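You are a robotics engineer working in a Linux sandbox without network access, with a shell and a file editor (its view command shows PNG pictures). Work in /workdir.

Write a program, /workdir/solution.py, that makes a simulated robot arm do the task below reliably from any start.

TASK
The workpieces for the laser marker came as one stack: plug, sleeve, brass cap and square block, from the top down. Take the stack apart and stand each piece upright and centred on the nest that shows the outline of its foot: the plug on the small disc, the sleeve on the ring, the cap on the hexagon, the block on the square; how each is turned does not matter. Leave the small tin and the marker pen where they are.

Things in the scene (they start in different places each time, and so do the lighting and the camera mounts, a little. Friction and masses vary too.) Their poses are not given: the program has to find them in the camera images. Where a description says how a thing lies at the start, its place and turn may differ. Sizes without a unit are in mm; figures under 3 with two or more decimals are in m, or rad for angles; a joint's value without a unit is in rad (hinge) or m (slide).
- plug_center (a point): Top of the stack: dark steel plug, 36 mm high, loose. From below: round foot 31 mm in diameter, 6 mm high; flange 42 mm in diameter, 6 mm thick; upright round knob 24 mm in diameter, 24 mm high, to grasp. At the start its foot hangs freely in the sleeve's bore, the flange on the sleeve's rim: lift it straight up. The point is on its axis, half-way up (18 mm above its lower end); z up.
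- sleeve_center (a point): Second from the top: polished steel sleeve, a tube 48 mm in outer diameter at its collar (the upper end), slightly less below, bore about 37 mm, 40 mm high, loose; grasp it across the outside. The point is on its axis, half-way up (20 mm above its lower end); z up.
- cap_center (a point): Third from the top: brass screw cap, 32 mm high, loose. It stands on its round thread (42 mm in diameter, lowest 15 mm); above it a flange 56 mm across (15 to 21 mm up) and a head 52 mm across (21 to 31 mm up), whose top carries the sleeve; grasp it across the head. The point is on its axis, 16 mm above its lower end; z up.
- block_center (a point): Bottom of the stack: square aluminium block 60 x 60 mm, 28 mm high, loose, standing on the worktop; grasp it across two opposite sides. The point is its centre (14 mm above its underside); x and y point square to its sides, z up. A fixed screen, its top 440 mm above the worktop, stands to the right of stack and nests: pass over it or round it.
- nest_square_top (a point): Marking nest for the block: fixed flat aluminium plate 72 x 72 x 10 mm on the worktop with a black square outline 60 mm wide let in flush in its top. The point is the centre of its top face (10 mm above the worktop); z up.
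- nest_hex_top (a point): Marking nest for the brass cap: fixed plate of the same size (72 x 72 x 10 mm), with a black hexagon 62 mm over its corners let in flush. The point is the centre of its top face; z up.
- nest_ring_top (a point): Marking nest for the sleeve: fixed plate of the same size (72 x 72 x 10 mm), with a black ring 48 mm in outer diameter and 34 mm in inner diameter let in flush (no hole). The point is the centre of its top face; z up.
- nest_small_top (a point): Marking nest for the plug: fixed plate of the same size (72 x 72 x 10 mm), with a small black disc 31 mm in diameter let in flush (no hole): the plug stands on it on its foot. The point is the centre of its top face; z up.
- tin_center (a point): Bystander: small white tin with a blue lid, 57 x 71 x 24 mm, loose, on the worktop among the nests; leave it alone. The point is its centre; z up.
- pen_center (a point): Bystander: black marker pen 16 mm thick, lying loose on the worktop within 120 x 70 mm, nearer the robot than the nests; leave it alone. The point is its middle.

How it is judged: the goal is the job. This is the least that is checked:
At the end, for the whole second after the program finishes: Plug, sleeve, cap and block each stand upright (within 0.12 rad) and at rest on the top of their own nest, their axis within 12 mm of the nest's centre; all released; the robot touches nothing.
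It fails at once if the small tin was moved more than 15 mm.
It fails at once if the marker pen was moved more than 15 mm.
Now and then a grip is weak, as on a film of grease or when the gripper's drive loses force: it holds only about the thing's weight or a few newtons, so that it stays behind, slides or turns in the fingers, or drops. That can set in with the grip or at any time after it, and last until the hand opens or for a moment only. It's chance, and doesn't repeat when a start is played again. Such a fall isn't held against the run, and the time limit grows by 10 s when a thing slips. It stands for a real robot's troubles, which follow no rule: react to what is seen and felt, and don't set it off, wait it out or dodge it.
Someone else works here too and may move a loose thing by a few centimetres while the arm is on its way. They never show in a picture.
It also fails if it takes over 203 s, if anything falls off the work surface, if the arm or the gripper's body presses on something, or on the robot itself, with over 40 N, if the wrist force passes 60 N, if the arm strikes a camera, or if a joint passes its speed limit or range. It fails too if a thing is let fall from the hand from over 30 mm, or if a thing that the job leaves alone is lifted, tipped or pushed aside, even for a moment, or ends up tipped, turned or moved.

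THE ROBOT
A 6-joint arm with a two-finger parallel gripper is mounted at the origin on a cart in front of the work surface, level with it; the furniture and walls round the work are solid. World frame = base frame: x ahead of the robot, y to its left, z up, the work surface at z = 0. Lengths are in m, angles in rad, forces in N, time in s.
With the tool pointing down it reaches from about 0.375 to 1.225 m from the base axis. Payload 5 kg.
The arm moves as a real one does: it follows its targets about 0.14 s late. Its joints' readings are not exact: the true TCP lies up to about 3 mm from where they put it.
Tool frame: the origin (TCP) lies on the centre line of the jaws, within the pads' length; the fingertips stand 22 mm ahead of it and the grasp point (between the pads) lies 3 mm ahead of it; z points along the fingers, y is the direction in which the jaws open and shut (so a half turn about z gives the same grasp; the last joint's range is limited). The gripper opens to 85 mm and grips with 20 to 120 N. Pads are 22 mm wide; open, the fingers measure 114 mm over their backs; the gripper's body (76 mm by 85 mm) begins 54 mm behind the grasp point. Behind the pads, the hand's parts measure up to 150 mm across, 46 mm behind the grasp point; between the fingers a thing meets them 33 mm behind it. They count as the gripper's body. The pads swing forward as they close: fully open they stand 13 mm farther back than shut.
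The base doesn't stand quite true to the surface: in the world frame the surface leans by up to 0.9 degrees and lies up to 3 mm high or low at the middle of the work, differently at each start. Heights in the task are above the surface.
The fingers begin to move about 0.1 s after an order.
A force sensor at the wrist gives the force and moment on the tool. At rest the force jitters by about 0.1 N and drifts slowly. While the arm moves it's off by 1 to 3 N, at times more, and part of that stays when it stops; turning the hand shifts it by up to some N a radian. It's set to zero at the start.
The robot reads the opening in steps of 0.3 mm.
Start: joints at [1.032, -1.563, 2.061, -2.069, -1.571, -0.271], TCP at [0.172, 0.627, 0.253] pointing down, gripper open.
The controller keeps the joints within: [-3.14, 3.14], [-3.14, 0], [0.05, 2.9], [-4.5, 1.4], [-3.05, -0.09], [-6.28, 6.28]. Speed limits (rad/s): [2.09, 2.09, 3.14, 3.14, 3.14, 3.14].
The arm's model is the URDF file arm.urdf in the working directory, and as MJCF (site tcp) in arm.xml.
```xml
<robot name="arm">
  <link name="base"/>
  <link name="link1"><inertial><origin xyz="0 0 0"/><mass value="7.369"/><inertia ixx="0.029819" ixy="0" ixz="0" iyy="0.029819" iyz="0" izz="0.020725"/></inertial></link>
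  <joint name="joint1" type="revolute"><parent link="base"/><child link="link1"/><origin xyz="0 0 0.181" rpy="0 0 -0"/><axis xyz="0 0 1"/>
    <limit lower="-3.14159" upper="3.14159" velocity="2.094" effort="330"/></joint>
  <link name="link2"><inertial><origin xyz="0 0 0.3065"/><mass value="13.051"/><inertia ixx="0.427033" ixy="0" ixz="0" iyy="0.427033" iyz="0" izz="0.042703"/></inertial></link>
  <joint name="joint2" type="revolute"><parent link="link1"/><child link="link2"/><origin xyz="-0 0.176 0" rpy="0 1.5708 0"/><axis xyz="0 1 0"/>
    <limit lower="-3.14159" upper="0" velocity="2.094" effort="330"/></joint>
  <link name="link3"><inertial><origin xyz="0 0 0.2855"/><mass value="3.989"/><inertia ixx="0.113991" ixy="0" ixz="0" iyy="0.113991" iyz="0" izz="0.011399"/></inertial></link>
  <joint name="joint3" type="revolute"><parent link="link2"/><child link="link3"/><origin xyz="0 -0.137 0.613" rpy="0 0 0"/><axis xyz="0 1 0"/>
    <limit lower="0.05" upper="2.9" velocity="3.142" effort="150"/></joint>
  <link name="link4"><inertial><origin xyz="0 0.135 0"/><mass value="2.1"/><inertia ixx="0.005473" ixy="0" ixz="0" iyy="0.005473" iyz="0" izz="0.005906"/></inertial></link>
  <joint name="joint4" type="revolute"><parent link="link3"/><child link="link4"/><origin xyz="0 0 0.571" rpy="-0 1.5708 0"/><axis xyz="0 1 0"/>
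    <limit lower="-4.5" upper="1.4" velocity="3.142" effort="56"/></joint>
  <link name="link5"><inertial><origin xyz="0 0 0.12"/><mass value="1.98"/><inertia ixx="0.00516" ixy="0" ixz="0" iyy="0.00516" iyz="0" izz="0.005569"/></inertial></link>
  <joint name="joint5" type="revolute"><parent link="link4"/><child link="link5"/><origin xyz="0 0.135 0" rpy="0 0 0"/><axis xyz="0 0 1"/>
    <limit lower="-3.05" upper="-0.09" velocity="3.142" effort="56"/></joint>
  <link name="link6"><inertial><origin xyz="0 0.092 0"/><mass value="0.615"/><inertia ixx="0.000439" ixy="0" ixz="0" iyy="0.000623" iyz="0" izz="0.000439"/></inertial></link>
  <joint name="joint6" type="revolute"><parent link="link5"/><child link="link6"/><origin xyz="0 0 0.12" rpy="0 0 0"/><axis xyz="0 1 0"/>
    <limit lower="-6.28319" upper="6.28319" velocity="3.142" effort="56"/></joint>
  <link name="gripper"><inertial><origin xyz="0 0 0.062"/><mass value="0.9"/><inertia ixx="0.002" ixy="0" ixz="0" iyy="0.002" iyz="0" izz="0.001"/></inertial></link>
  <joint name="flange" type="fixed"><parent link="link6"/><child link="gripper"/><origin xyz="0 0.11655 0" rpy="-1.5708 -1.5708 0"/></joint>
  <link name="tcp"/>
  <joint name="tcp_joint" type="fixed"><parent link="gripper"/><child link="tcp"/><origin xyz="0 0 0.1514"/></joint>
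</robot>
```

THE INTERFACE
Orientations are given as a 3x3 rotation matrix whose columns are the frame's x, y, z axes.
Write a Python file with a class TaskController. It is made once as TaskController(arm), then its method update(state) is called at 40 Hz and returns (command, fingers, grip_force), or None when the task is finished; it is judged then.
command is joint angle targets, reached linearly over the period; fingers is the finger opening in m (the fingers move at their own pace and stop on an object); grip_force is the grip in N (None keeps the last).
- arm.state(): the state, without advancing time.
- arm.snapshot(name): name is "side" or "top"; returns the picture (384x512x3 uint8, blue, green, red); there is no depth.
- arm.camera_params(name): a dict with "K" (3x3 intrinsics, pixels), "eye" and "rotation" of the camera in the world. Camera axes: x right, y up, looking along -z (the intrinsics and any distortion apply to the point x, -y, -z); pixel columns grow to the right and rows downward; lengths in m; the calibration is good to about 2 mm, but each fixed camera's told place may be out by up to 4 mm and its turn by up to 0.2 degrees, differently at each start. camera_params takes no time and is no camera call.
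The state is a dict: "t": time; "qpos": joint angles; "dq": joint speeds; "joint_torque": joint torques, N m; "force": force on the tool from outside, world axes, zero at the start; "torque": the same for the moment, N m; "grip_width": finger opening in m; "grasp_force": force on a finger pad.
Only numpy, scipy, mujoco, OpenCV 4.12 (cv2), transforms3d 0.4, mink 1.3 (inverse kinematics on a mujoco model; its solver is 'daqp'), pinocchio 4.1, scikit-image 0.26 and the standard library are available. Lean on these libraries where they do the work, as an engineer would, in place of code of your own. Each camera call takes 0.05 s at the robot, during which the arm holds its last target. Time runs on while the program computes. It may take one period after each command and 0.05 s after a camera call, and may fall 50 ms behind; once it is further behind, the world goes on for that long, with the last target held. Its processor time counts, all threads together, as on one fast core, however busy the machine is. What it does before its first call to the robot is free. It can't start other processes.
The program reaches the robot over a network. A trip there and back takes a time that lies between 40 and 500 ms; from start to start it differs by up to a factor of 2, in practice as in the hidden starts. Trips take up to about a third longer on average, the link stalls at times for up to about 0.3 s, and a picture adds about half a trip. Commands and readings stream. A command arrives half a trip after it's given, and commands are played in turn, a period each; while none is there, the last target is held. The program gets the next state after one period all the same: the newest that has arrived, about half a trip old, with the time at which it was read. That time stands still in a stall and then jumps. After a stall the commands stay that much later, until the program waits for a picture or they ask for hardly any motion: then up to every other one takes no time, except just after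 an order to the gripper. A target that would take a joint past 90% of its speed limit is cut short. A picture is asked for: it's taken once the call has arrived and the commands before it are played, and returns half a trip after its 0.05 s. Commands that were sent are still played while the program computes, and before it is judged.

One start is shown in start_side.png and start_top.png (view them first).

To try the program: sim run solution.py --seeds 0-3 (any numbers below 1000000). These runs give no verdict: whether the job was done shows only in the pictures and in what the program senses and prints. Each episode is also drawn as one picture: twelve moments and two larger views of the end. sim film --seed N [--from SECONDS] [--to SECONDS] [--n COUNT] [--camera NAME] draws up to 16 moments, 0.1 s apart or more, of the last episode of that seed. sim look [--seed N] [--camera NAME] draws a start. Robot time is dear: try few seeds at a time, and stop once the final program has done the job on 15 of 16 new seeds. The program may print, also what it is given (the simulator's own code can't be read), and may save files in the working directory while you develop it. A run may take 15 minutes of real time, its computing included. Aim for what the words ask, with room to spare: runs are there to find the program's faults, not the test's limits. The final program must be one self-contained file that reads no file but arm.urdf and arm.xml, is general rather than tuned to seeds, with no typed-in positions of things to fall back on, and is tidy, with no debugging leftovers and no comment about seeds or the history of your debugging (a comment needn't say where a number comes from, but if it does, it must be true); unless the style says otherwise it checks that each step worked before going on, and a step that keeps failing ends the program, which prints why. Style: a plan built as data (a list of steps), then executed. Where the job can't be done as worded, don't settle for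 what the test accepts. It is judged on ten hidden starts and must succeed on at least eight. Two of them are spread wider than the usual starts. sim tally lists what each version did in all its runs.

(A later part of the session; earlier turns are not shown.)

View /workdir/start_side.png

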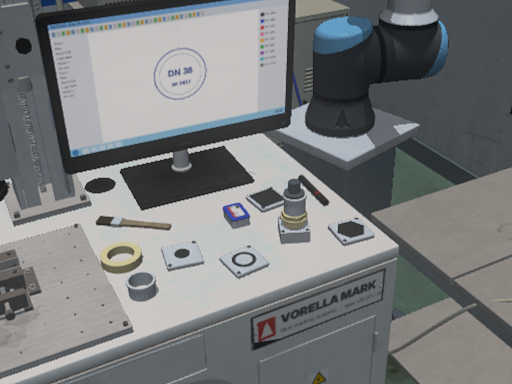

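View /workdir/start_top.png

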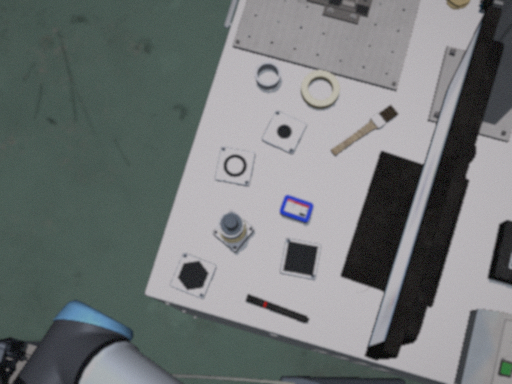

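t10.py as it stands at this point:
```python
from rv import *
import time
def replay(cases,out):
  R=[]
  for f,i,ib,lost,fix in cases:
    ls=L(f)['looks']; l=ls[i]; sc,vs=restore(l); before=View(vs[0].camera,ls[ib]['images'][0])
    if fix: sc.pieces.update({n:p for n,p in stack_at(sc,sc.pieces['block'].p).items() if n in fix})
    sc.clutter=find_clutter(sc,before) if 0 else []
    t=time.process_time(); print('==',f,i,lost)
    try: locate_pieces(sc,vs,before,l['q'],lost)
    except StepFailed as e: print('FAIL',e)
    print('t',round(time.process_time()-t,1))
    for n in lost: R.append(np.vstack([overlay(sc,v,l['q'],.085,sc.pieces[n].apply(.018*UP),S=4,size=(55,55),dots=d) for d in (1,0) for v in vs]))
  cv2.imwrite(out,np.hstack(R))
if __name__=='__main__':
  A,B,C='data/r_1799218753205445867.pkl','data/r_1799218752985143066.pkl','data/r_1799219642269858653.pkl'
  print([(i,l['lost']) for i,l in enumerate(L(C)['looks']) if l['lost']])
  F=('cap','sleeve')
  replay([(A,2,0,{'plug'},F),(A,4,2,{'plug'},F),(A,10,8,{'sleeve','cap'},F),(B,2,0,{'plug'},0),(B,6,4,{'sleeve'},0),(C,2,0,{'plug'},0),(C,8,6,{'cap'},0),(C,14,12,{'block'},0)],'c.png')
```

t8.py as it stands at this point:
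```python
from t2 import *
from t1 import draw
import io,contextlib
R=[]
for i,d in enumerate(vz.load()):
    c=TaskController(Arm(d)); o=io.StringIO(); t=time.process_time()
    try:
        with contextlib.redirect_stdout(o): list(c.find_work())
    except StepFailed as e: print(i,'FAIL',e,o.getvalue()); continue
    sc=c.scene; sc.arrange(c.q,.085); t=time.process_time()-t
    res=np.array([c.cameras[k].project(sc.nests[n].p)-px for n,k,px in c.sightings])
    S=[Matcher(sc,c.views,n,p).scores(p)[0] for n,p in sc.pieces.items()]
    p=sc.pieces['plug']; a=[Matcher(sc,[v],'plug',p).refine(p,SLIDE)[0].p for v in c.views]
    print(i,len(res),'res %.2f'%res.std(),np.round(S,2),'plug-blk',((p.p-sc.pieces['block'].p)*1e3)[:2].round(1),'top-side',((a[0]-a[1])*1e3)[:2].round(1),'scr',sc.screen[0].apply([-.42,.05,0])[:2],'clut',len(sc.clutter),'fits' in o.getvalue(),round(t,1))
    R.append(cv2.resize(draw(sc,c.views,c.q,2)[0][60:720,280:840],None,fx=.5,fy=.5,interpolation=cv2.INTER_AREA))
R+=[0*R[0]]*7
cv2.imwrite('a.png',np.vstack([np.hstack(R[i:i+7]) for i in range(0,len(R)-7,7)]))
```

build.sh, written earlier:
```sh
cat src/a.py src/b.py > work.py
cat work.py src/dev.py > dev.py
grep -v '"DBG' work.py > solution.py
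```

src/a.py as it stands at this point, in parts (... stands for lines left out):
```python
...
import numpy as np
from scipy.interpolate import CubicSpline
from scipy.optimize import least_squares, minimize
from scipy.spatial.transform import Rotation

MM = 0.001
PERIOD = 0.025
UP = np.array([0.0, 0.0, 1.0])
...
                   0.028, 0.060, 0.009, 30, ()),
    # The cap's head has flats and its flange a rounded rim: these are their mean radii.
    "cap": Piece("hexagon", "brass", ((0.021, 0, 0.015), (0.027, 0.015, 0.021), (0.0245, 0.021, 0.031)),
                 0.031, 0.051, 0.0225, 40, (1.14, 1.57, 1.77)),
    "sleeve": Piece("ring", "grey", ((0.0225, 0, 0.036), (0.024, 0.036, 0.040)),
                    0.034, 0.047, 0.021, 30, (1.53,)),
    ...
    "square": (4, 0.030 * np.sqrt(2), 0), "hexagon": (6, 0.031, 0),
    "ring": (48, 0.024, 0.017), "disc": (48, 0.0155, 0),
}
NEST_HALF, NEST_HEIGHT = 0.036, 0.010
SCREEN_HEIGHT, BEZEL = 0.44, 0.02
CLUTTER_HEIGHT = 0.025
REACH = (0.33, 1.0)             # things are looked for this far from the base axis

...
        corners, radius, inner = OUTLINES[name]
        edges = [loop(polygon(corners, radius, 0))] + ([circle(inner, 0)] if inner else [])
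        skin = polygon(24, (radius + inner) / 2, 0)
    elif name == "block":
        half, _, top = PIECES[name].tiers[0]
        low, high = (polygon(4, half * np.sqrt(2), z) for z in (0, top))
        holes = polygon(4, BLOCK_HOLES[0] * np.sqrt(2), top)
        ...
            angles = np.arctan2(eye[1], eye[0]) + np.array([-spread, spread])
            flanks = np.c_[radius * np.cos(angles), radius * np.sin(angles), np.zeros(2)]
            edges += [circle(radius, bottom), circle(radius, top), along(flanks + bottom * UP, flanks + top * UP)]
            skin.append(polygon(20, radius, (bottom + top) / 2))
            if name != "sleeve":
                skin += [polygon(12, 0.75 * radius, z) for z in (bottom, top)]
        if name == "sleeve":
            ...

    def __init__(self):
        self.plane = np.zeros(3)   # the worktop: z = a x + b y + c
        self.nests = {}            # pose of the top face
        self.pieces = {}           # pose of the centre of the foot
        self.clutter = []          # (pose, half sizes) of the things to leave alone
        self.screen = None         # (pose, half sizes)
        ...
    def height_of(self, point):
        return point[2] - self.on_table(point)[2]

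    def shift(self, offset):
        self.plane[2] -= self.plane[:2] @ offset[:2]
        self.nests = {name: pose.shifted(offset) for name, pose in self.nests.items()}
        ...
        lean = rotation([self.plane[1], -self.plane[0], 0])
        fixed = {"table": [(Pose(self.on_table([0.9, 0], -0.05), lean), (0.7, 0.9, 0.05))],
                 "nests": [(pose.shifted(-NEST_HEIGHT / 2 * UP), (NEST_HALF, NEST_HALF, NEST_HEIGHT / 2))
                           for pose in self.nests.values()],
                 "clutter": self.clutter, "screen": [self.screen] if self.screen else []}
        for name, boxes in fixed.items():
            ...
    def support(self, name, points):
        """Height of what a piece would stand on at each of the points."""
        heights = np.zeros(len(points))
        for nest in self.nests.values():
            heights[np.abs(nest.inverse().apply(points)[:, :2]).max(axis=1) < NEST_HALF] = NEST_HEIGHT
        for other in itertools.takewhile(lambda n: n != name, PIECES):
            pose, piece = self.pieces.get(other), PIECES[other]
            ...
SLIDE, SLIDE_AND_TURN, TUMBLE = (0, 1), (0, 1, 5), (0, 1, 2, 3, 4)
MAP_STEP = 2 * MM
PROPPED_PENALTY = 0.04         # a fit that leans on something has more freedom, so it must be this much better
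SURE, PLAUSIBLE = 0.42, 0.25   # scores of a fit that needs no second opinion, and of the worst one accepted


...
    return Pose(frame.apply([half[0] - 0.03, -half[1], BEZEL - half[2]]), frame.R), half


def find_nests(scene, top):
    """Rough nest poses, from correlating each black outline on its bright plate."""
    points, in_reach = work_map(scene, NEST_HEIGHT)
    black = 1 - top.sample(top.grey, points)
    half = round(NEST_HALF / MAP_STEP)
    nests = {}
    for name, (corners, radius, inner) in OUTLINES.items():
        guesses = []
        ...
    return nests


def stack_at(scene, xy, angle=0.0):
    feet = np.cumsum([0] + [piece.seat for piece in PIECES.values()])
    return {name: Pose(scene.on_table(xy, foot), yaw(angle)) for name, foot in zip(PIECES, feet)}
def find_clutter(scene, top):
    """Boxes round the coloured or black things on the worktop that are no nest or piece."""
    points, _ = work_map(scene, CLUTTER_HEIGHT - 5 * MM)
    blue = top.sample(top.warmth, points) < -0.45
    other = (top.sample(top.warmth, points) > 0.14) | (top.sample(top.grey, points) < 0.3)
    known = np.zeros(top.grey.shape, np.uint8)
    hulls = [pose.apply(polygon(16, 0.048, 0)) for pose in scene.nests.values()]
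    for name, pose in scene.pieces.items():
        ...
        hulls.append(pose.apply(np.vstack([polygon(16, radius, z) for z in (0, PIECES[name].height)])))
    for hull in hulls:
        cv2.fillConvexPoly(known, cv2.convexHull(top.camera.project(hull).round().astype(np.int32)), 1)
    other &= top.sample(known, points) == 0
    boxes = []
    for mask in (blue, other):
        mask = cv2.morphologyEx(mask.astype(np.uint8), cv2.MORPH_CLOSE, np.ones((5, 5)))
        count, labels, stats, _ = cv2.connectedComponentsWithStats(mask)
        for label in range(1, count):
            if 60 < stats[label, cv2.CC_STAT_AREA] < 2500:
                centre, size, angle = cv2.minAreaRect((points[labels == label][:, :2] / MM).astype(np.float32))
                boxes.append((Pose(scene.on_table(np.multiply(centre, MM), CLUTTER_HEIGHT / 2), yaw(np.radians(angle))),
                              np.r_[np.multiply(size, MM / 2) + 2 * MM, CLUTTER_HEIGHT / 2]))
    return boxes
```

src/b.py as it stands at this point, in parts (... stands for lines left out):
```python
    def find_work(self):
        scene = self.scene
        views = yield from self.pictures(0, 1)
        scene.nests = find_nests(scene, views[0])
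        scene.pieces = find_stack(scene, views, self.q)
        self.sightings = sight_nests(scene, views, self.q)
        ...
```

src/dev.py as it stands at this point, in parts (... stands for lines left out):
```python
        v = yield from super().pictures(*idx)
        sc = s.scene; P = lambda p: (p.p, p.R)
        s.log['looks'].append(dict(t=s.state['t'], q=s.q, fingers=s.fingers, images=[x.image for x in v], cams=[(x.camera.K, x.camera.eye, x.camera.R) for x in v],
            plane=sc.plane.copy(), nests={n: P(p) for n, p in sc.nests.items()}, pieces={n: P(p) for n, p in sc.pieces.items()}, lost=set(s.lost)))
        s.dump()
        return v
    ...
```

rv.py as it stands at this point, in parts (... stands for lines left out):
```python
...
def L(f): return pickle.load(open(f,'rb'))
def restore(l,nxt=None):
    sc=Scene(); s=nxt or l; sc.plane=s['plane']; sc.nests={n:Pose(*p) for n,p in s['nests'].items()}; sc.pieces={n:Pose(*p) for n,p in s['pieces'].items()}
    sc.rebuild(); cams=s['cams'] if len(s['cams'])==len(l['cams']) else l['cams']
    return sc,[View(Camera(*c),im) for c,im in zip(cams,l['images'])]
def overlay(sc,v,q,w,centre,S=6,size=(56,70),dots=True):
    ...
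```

```bash
cd /workdir; python - <<'E'
s=open('src/a.py').read()
s=s.replace("(1.14, 1.57, 1.77)","(1.3, 1.57)")
s=s.replace("NEST_HALF, NEST_HEIGHT = 0.036, 0.010\n","NEST_HALF, NEST_HEIGHT = 0.036, 0.010\nNEST_SCREWS = (0.030, 0.0035)   # offset along both sides, radius; they sit in two opposite corners\n")
s=s.replace('''    elif name == "block":
        half''','''    elif name == "plate":
        skin = polygon(4, NEST_SCREWS[0] * np.sqrt(2), 0)[::2]
        edges = [loop(polygon(4, NEST_HALF * np.sqrt(2), 0))] + 3 * [circle(NEST_SCREWS[1], 0, s) for s in skin]
    elif name == "block":
        half''')
s=s.replace("            skin.append(polygon(20, radius, (bottom + top) / 2))\n","            skin += [polygon(14, 0.95 * radius + 0.5 * MM, z) for z in (bottom + MM, top - MM)]\n")
a=s.index("def find_nests"); b=s.index("def stack_at")
s=s[:a]+'''def outline_candidates(scene, top, name):
    """The few poses at which a black outline on a bright plate correlates best with the top picture."""
    points, in_reach = work_map(scene, NEST_HEIGHT)
    darkness = 1 - top.sample(top.grey, points)
    corners, radius, inner = OUTLINES[name]
    half = round(NEST_HALF / MAP_STEP)
    angles, maps = np.arange(0, 2 * np.pi / corners - 1e-6, np.pi / 24), []
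    for angle in angles:
        fine = np.zeros((4 * (2 * half + 1),) * 2, np.float32)
        for shade, size in [(1, radius)] + [(0, inner)] * bool(inner):
            outline = (polygon(corners, size, 0) @ yaw(angle).T)[:, 1::-1] * 4 / MAP_STEP + (len(fine) - 1) / 2
            cv2.fillConvexPoly(fine, np.round(outline).astype(np.int32), shade)
        shape = cv2.GaussianBlur(fine, (0, 0), 4)[2::4, 2::4]
        contrast = cv2.matchTemplate(darkness, shape, cv2.TM_CCOEFF) / (shape.size * shape.var())
        maps.append(cv2.matchTemplate(darkness, shape, cv2.TM_CCOEFF_NORMED) * (contrast > 0.15))
    maps = np.pad(maps, ((0, 0), (half, half), (half, half))) * in_reach
    peaks = peak_local_max(maps.max(axis=0), min_distance=10, threshold_abs=0.4, num_peaks=5)
    return [(Pose(points[row, column], yaw(angles[maps[:, row, column].argmax()])), maps[:, row, column].max())
            for row, column in peaks]


def find_nests(scene, top):
    """For each outline, the candidate that also has its edges and a plate round it."""
    scene.plates, nests = {}, {}
    for name in OUTLINES:
        fits = []
        for pose, likeness in outline_candidates(scene, top, name):
            pose, outline_score = Matcher(scene, [top], name, pose).refine(pose, SLIDE)
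            plate = Matcher(scene, [top], "plate", pose)
            plate_score, angle = max((plate.scores(Pose(pose.p, yaw(angle)))[0], angle)
                                     for angle in np.arange(60) * np.pi / 60)
            fits.append(((likeness + outline_score + plate_score) / 3, pose, angle))
            print("DBG nest", name, np.round([likeness, outline_score, plate_score], 2))
        score, nests[name], scene.plates[name] = max(fits, key=lambda fit: fit[0], default=(0, None, 0))
        if score < SURE:
            raise StepFailed(f"the nest with the {name} was not found")
    if any(np.linalg.norm(a.p - b.p) < 2 * NEST_HALF for a, b in itertools.combinations(nests.values(), 2)):
        raise StepFailed("the nests could not be told apart")
    return nests


'''+s[b:]
s=s.replace("from scipy.spatial.transform import Rotation\n","from scipy.spatial.transform import Rotation\nfrom skimage.feature import peak_local_max\n")
s=s.replace("        self.nests = {}            # pose of the top face\n","        self.nests = {}            # pose of the outline in the top face\n        self.plates = {}           # how each nest's plate is turned\n")
s=s.replace("                           for pose in self.nests.values()],","                           for pose in self.plate_poses()],")
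s=s.replace("        for nest in self.nests.values():\n            heights","        for nest in self.plate_poses():\n            heights")
s=s.replace('''    def shift(self''','''    def plate_poses(self):
        return [Pose(pose.p, yaw(self.plates[name])) for name, pose in self.nests.items()]

    def shift(self''')
s=s.replace("    scene.plates, nests = {}, {}\n","    nests = {}\n")
s=s.replace('''def find_nests(scene, top):
    """For each outline, the candidate that also has its edges and a plate round it."""
''','''def find_nests(scene, top, q):
    """For each outline, the candidate that also has its edges and a plate round it."""
    scene.arrange(q, FULL_OPEN, **dict.fromkeys(PIECES))
''')
a=s.index("    blue = top.sample"); b=s.index("    known = np.zeros")
s=s[:a]+"    warmth, grey = (top.sample(layer, points) for layer in (top.warmth, top.grey))\n"+s[b:]
s=s.replace('''    other &= top.sample(known, points) == 0
    boxes = []
    for mask in (blue, other):''','''    unknown = top.sample(known, points) == 0
    boxes = []
    # Shadows can be as dark as the pen is in haze, so mere dimness counts only in the pen's shape.
    for mask, slender in ((warmth < -0.45, False), (((warmth > 0.14) | (grey < 0.25)) & unknown, False),
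                          ((grey < 0.42) & unknown, True)):''')
s=s.replace('''                boxes.append((Pose(scene.on_table(np.multiply(centre''','''                if slender and not (min(size) < 26 and max(size) > 80):
                    continue
                boxes.append((Pose(scene.on_table(np.multiply(centre''')
s=s.replace("SURE, PLAUSIBLE = 0.42, 0.25 ","SURE, PLAUSIBLE = 0.42, 0.22 ")
open('src/a.py','w').write(s)
s=open('src/b.py').read()
s=s.replace("find_nests(scene, views[0])","find_nests(scene, views[0], self.q)")
open('src/b.py','w').write(s)
s=open('src/dev.py').read()
s=s.replace("plane=sc.plane.copy(),","plane=sc.plane.copy(), plates=dict(sc.plates),")
open('src/dev.py','w').write(s)
s=open('rv.py').read()
s=s.replace("    sc.rebuild(); cams","    sc.plates=s.get('plates') or {n:0 for n in OUTLINES}\n    sc.rebuild(); cams")
open('rv.py','w').write(s)
s=open('t10.py').read()
s=s.replace("    if fix:","    if 'plates' not in l:\n        import io,contextlib\n        with contextlib.redirect_stdout(io.StringIO()): find_nests(sc,View(vs[0].camera,ls[0]['images'][0]),l['q'])\n        sc.rebuild()\n    if fix:")
open('t10.py','w').write(s)
s=open('t8.py').read()
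s=s.replace("    R.append(","""    N={}
    for l in o.getvalue().split('\\n'):
        if l.startswith('DBG nest'): N.setdefault(l.split()[2],[]).append(np.array(l.split('[')[1].strip(']').split(),float))
    print('     ',*[(n,[round(float(x.mean()),2) for x in sorted(v,key=lambda x:-x.mean())[:2]]) for n,v in N.items()], 'plate min',min(max(v,key=np.mean)[2] for v in N.values()))
    sc.clutter+=[(p.shifted(-.005*UP),np.array([.036,.036,.005])) for p in sc.plate_poses()]
    R.append(""")
open('t8.py','w').write(s)
E
sh build.sh; export OMP_NUM_THREADS=1; python t10.py >o1 & python t8.py; wait; grep -v fits o1
```

View /workdir/a.png

View /workdir/c.png

```text
0 8 res 0.07 [0.39 0.43 0.59 0.47] plug-blk [ 2.  -0.1] top-side [ 0.7 -1.5] scr [0.2623 0.0646] clut 14 False 4.1
      ('square', [0.61, 0.36]) ('hexagon', [0.66, 0.46]) ('ring', [0.63, 0.43]) ('disc', [0.66, 0.37]) plate min 0.21
1 8 res 0.06 [0.45 0.43 0.49 0.49] plug-blk [-1.7 -1.9] top-side [1.1 1.3] scr [0.2534 0.0592] clut 12 False 3.8
      ('square', [0.59, 0.37]) ('hexagon', [0.65, 0.4]) ('ring', [0.62, 0.34]) ('disc', [0.62, 0.37]) plate min 0.17
2 7 res 0.12 [0.46 0.43 0.47 0.5 ] plug-blk [ 1.2 -2.2] top-side [0.1 0. ] scr [0.2602 0.0585] clut 10 False 3.8
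      ('square', [0.6, 0.41]) ('hexagon', [0.68, 0.41]) ('ring', [0.67, 0.4]) ('disc', [0.66, 0.39]) plate min 0.19
3 8 res 0.07 [0.38 0.42 0.62 0.49] plug-blk [2.3 1.2] top-side [0.1 1.3] scr [0.258  0.0597] clut 9 False 3.7
      ('square', [0.55, 0.31]) ('hexagon', [0.6, 0.39]) ('ring', [0.55, 0.35]) ('disc', [0.6, 0.37]) plate min -0.03
4 8 res 0.05 [0.49 0.43 0.56 0.51] plug-blk [ 2.  -0.1] top-side [-0.3  0.3] scr [0.2588 0.0627] clut 9 False 3.8
      ('square', [0.54, 0.39]) ('hexagon', [0.59, 0.41]) ('ring', [0.56, 0.34]) ('disc', [0.59, 0.36]) plate min -0.03
5 8 res 0.10 [0.51 0.43 0.51 0.48] plug-blk [-0.3 -1.9] top-side [ 0.5 -1.4] scr [0.2577 0.0581] clut 10 False 3.6
      ('square', [0.57, 0.38]) ('hexagon', [0.58, 0.43]) ('ring', [0.57, 0.35]) ('disc', [0.57, 0.36]) plate min 0.04
6 8 res 0.06 [0.31 0.37 0.56 0.48] plug-blk [-0.4  0.6] top-side [-1.6 -1.9] scr [0.2537 0.0615] clut 11 False 2.7
      ('square', [0.57, 0.38]) ('hexagon', [0.61, 0.33]) ('ring', [0.59, 0.37]) ('disc', [0.6, 0.32]) plate min 0.09
7 7 res 0.10 [0.41 0.37 0.51 0.42] plug-blk [2.  1.7] top-side [-0.7 -3.4] scr [0.2628 0.0658] clut 13 False 3.4
      ('square', [0.55, 0.37]) ('hexagon', [0.57, 0.39]) ('ring', [0.54, 0.28]) ('disc', [0.58, 0.36]) plate min -0.0
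8 8 res 0.07 [0.39 0.34 0.5  0.5 ] plug-blk [-0.6  0.1] top-side [-0.2 -0.3] scr [0.2555 0.0622] clut 9 False 3.6
      ('square', [0.57, 0.42]) ('hexagon', [0.65, 0.42]) ('ring', [0.6, 0.37]) ('disc', [0.66, 0.39]) plate min 0.15
9 8 res 0.06 [0.44 0.36 0.53 0.52] plug-blk [3.2 1.2] top-side [-0.2  0.1] scr [0.2581 0.0625] clut 11 False 3.7
      ('square', [0.55, 0.32]) ('hexagon', [0.6, 0.4]) ('ring', [0.6, 0.37]) ('disc', [0.6, 0.36]) plate min 0.04
10 8 res 0.05 [0.47 0.35 0.55 0.45] plug-blk [-0.9 -0.6] top-side [-1.2  0.7] scr [0.2524 0.0588] clut 10 False 3.3
      ('square', [0.55, 0.34]) ('hexagon', [0.57, 0.39]) ('ring', [0.55, 0.28]) ('disc', [0.56, 0.35]) plate min -0.03
11 8 res 0.05 [0.44 0.45 0.54 0.55] plug-blk [0.6 1.3] top-side [-0.5  0.1] scr [0.2587 0.0663] clut 9 False 2.8
      ('square', [0.58, 0.38]) ('hexagon', [0.63, 0.4]) ('ring', [0.56, 0.37]) ('disc', [0.6, 0.36]) plate min 0.04
12 8 res 0.07 [0.36 0.41 0.5  0.47] plug-blk [ 2.  -2.5] top-side [-0.6 -1.2] scr [0.2615 0.0642] clut 10 False 2.9
      ('square', [0.59, 0.27]) ('hexagon', [0.65, 0.45]) ('ring', [0.63, 0.22]) ('disc', [0.63, 0.37]) plate min 0.19
13 8 res 0.07 [0.49 0.38 0.5  0.51] plug-blk [-1.4  1.5] top-side [0.3 0.5] scr [0.2542 0.0595] clut 12 False 3.1
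      ('square', [0.59, 0.41]) ('hexagon', [0.66, 0.47]) ('ring', [0.67, 0.42]) ('disc', [0.64, 0.37]) plate min 0.15
14 8 res 0.06 [0.5  0.43 0.51 0.48] plug-blk [-1.1 -3.5] top-side [-0.2  0.7] scr [0.2545 0.064 ] clut 10 False 2.6
      ('square', [0.57, 0.41]) ('hexagon', [0.61, 0.41]) ('ring', [0.61, 0.31]) ('disc', [0.59, 0.38]) plate min 0.06
15 8 res 0.06 [0.42 0.44 0.53 0.48] plug-blk [-1.1  0.8] top-side [-1.1 -0.2] scr [0.2597 0.0692] clut 11 False 3.4
      ('square', [0.59, 0.36]) ('hexagon', [0.64, 0.44]) ('ring', [0.6, 0.39]) ('disc', [0.63, 0.37]) plate min 0.14
16 7 res 0.09 [0.43 0.37 0.47 0.49] plug-blk [0.  1.1] top-side [-0.2 -0.9] scr [0.2535 0.0636] clut 11 False 3.6
      ('square', [0.56, 0.31]) ('hexagon', [0.63, 0.42]) ('ring', [0.58, 0.33]) ('disc', [0.6, 0.38]) plate min 0.07
17 8 res 0.06 [0.41 0.37 0.54 0.42] plug-blk [-1.4 -2.1] top-side [ 0.4 -0.6] scr [0.2535 0.0597] clut 11 False 3.8
      ('square', [0.55, 0.37]) ('hexagon', [0.57, 0.39]) ('ring', [0.52, 0.33]) ('disc', [0.55, 0.39]) plate min -0.03
18 8 res 0.05 [0.44 0.2  0.54 0.5 ] plug-blk [-0.6 -0.5] top-side [-0.1  0.5] scr [0.2559 0.0662] clut 9 False 3.6
      ('square', [0.54, 0.39]) ('hexagon', [0.55, 0.4]) ('ring', [0.53, 0.32]) ('disc', [0.54, 0.35]) plate min -0.07
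19 8 res 0.06 [0.43 0.31 0.5  0.44] plug-blk [0.9 0.2] top-side [-1.2 -2.1] scr [0.2619 0.0639] clut 11 False 3.4
      ('square', [0.57, 0.4]) ('hexagon', [0.58, 0.42]) ('ring', [0.57, 0.35]) ('disc', [0.58, 0.37]) plate min 0.02
20 8 res 0.05 [0.39 0.39 0.56 0.46] plug-blk [ 2.1 -0.6] top-side [ 0.3 -1.4] scr [0.2566 0.0605] clut 10 False 2.9
      ('square', [0.51, 0.38]) ('hexagon', [0.59, 0.32]) ('ring', [0.56, 0.33]) ('disc', [0.56, 0.36]) plate min -0.07
21 8 res 0.03 [0.46 0.36 0.59 0.45] plug-blk [ 1.7 -2. ] top-side [-0.7  1. ] scr [0.257  0.0594] clut 8 False 2.5
      ('square', [0.62, 0.37]) ('hexagon', [0.66, 0.44]) ('ring', [0.63, 0.36]) ('disc', [0.63, 0.35]) plate min 0.19
22 8 res 0.07 [0.5  0.39 0.51 0.45] plug-blk [3.5 0.7] top-side [-0.2  0.8] scr [0.2578 0.0605] clut 9 False 2.6
      ('square', [0.59, 0.37]) ('hexagon', [0.62, 0.42]) ('ring', [0.6, 0.37]) ('disc', [0.64, 0.36]) plate min 0.12
23 8 res 0.05 [0.35 0.33 0.58 0.48] plug-blk [-0.9  1.9] top-side [-0.9  0.5] scr [0.2624 0.068 ] clut 11 False 2.4
      ('square', [0.55, 0.36]) ('hexagon', [0.59, 0.41]) ('ring', [0.57, 0.37]) ('disc', [0.59, 0.38]) plate min -0.02
24 8 res 0.05 [0.45 0.39 0.47 0.51] plug-blk [-2.6 -0.5] top-side [0.3 1.4] scr [0.255  0.0557] clut 11 False 3.0
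      ('square', [0.55, 0.39]) ('hexagon', [0.58, 0.35]) ('ring', [0.55, 0.35]) ('disc', [0.6, 0.37]) plate min -0.02
25 8 res 0.05 [0.36 0.39 0.56 0.46] plug-blk [-1.7 -1.1] top-side [0.8 0.9] scr [0.2549 0.069 ] clut 11 False 3.0
      ('square', [0.61, 0.39]) ('hexagon', [0.67, 0.4]) ('ring', [0.65, 0.33]) ('disc', [0.65, 0.37]) plate min 0.21
26 8 res 0.09 [0.44 0.4  0.53 0.5 ] plug-blk [ 0.2 -0.5] top-side [0.6 1.3] scr [0.257  0.0633] clut 10 False 3.5
      ('square', [0.57, 0.4]) ('hexagon', [0.62, 0.4]) ('ring', [0.59, 0.38]) ('disc', [0.61, 0.37]) plate min 0.06
27 8 res 0.07 [0.41 0.46 0.57 0.43] plug-blk [2.4 5. ] top-side [ 1.6 -1.2] scr [0.2554 0.0654] clut 11 False 3.4
      ('square', [0.62, 0.31]) ('hexagon', [0.65, 0.45]) ('ring', [0.57, 0.4]) ('disc', [0.6, 0.38]) plate min 0.13
28 8 res 0.05 [0.34 0.35 0.53 0.42] plug-blk [-2.9 -2.7] top-side [-2.5 -2.5] scr [0.2588 0.0561] clut 9 False 2.9
      ('square', [0.57, 0.38]) ('hexagon', [0.6, 0.35]) ('ring', [0.55, 0.3]) ('disc', [0.59, 0.36]) plate min 0.01
29 8 res 0.08 [0.39 0.37 0.58 0.41] plug-blk [-1.1 -3.5] top-side [-1.  -3.5] scr [0.2533 0.0641] clut 11 False 3.2
      ('square', [0.56, 0.31]) ('hexagon', [0.64, 0.39]) ('ring', [0.6, 0.34]) ('disc', [0.63, 0.37]) plate min 0.04
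30 8 res 0.06 [0.41 0.37 0.54 0.45] plug-blk [-0.9 -1. ] top-side [0.  0.2] scr [0.2544 0.0628] clut 12 False 2.9
      ('square', [0.57, 0.32]) ('hexagon', [0.62, 0.43]) ('ring', [0.6, 0.39]) ('disc', [0.62, 0.39]) plate min 0.07
31 8 res 0.05 [0.32 0.29 0.61 0.41] plug-blk [ 2.2 -0.7] top-side [-1.7  0.5] scr [0.2642 0.0598] clut 12 False 3.2
      ('square', [0.58, 0.39]) ('hexagon', [0.65, 0.43]) ('ring', [0.6, 0.39]) ('disc', [0.61, 0.37]) plate min 0.12
32 8 res 0.06 [0.46 0.36 0.48 0.48] plug-blk [0.6 1.4] top-side [-0.3  0.6] scr [0.253  0.0663] clut 12 False 3.2
      ('square', [0.56, 0.39]) ('hexagon', [0.6, 0.41]) ('ring', [0.57, 0.38]) ('disc', [0.59, 0.37]) plate min 0.03
[(2, {'plug'}), (8, {'cap'}), (14, {'block'})]
== data/r_1799218753205445867.pkl 2 {'plug'}
DBG seen sleeve [509.  227.   61.1] 0.0 0.59
DBG seen plug [511.8 290.3  26.7] 1.93 0.25
t 5.9
== data/r_1799218753205445867.pkl 4 {'plug'}
DBG seen sleeve [509.1 227.   61.1] 0.0 0.59
DBG seen plug [508.8 310.6  26.9] 1.93 0.28
t 5.6
== data/r_1799218753205445867.pkl 10 {'cap', 'sleeve'}
DBG seen block [508.2 228.8   2.1] 0.0 0.43
DBG seen plug [402.8 244.3  13.3] 0.0 0.5
DBG seen cap [464.1 282.5  25. ] 1.3 0.35
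DBG seen sleeve [585.9 110.9   0.4] 0.0 0.47
t 13.4
== data/r_1799218752985143066.pkl 2 {'plug'}
DBG seen sleeve [559.9  84.6  58.6] 0.0 0.54
DBG seen plug [540.8 161.2  23.1] 1.93 0.4
t 6.3
== data/r_1799218752985143066.pkl 6 {'sleeve'}
DBG seen cap [557.6  85.5  27.6] 0.0 0.56
DBG seen plug [605.9 324.3   8.7] 0.0 0.45
DBG seen sleeve [564.8 210.1  21.5] 1.53 0.36
t 6.3
== data/r_1799219642269858653.pkl 2 {'plug'}
DBG seen sleeve [491.7 232.3  61.6] 0.0 0.52
DBG seen plug [492.8 230.3  92.5] 0.13 0.53
t 5.8
== data/r_1799219642269858653.pkl 8 {'cap'}
DBG seen block [493.8 232.8   2.6] 0.0 0.46
DBG seen sleeve [483.5 372.1  12. ] 0.0 0.5
DBG seen plug [678.6 175.8  13.8] 0.0 0.58
DBG seen cap [585.1 185.4  25.2] 1.3 0.37
t 9.0
== data/r_1799219642269858653.pkl 14 {'block'}
DBG seen cap [607.2 331.5  12.8] 0.0 0.6
DBG seen sleeve [483.5 372.2  12. ] 0.0 0.51
DBG seen plug [678.6 176.   13.8] 0.0 0.58
DBG seen block [436.7 265.    8.3] 0.24 0.43
t 4.3
```

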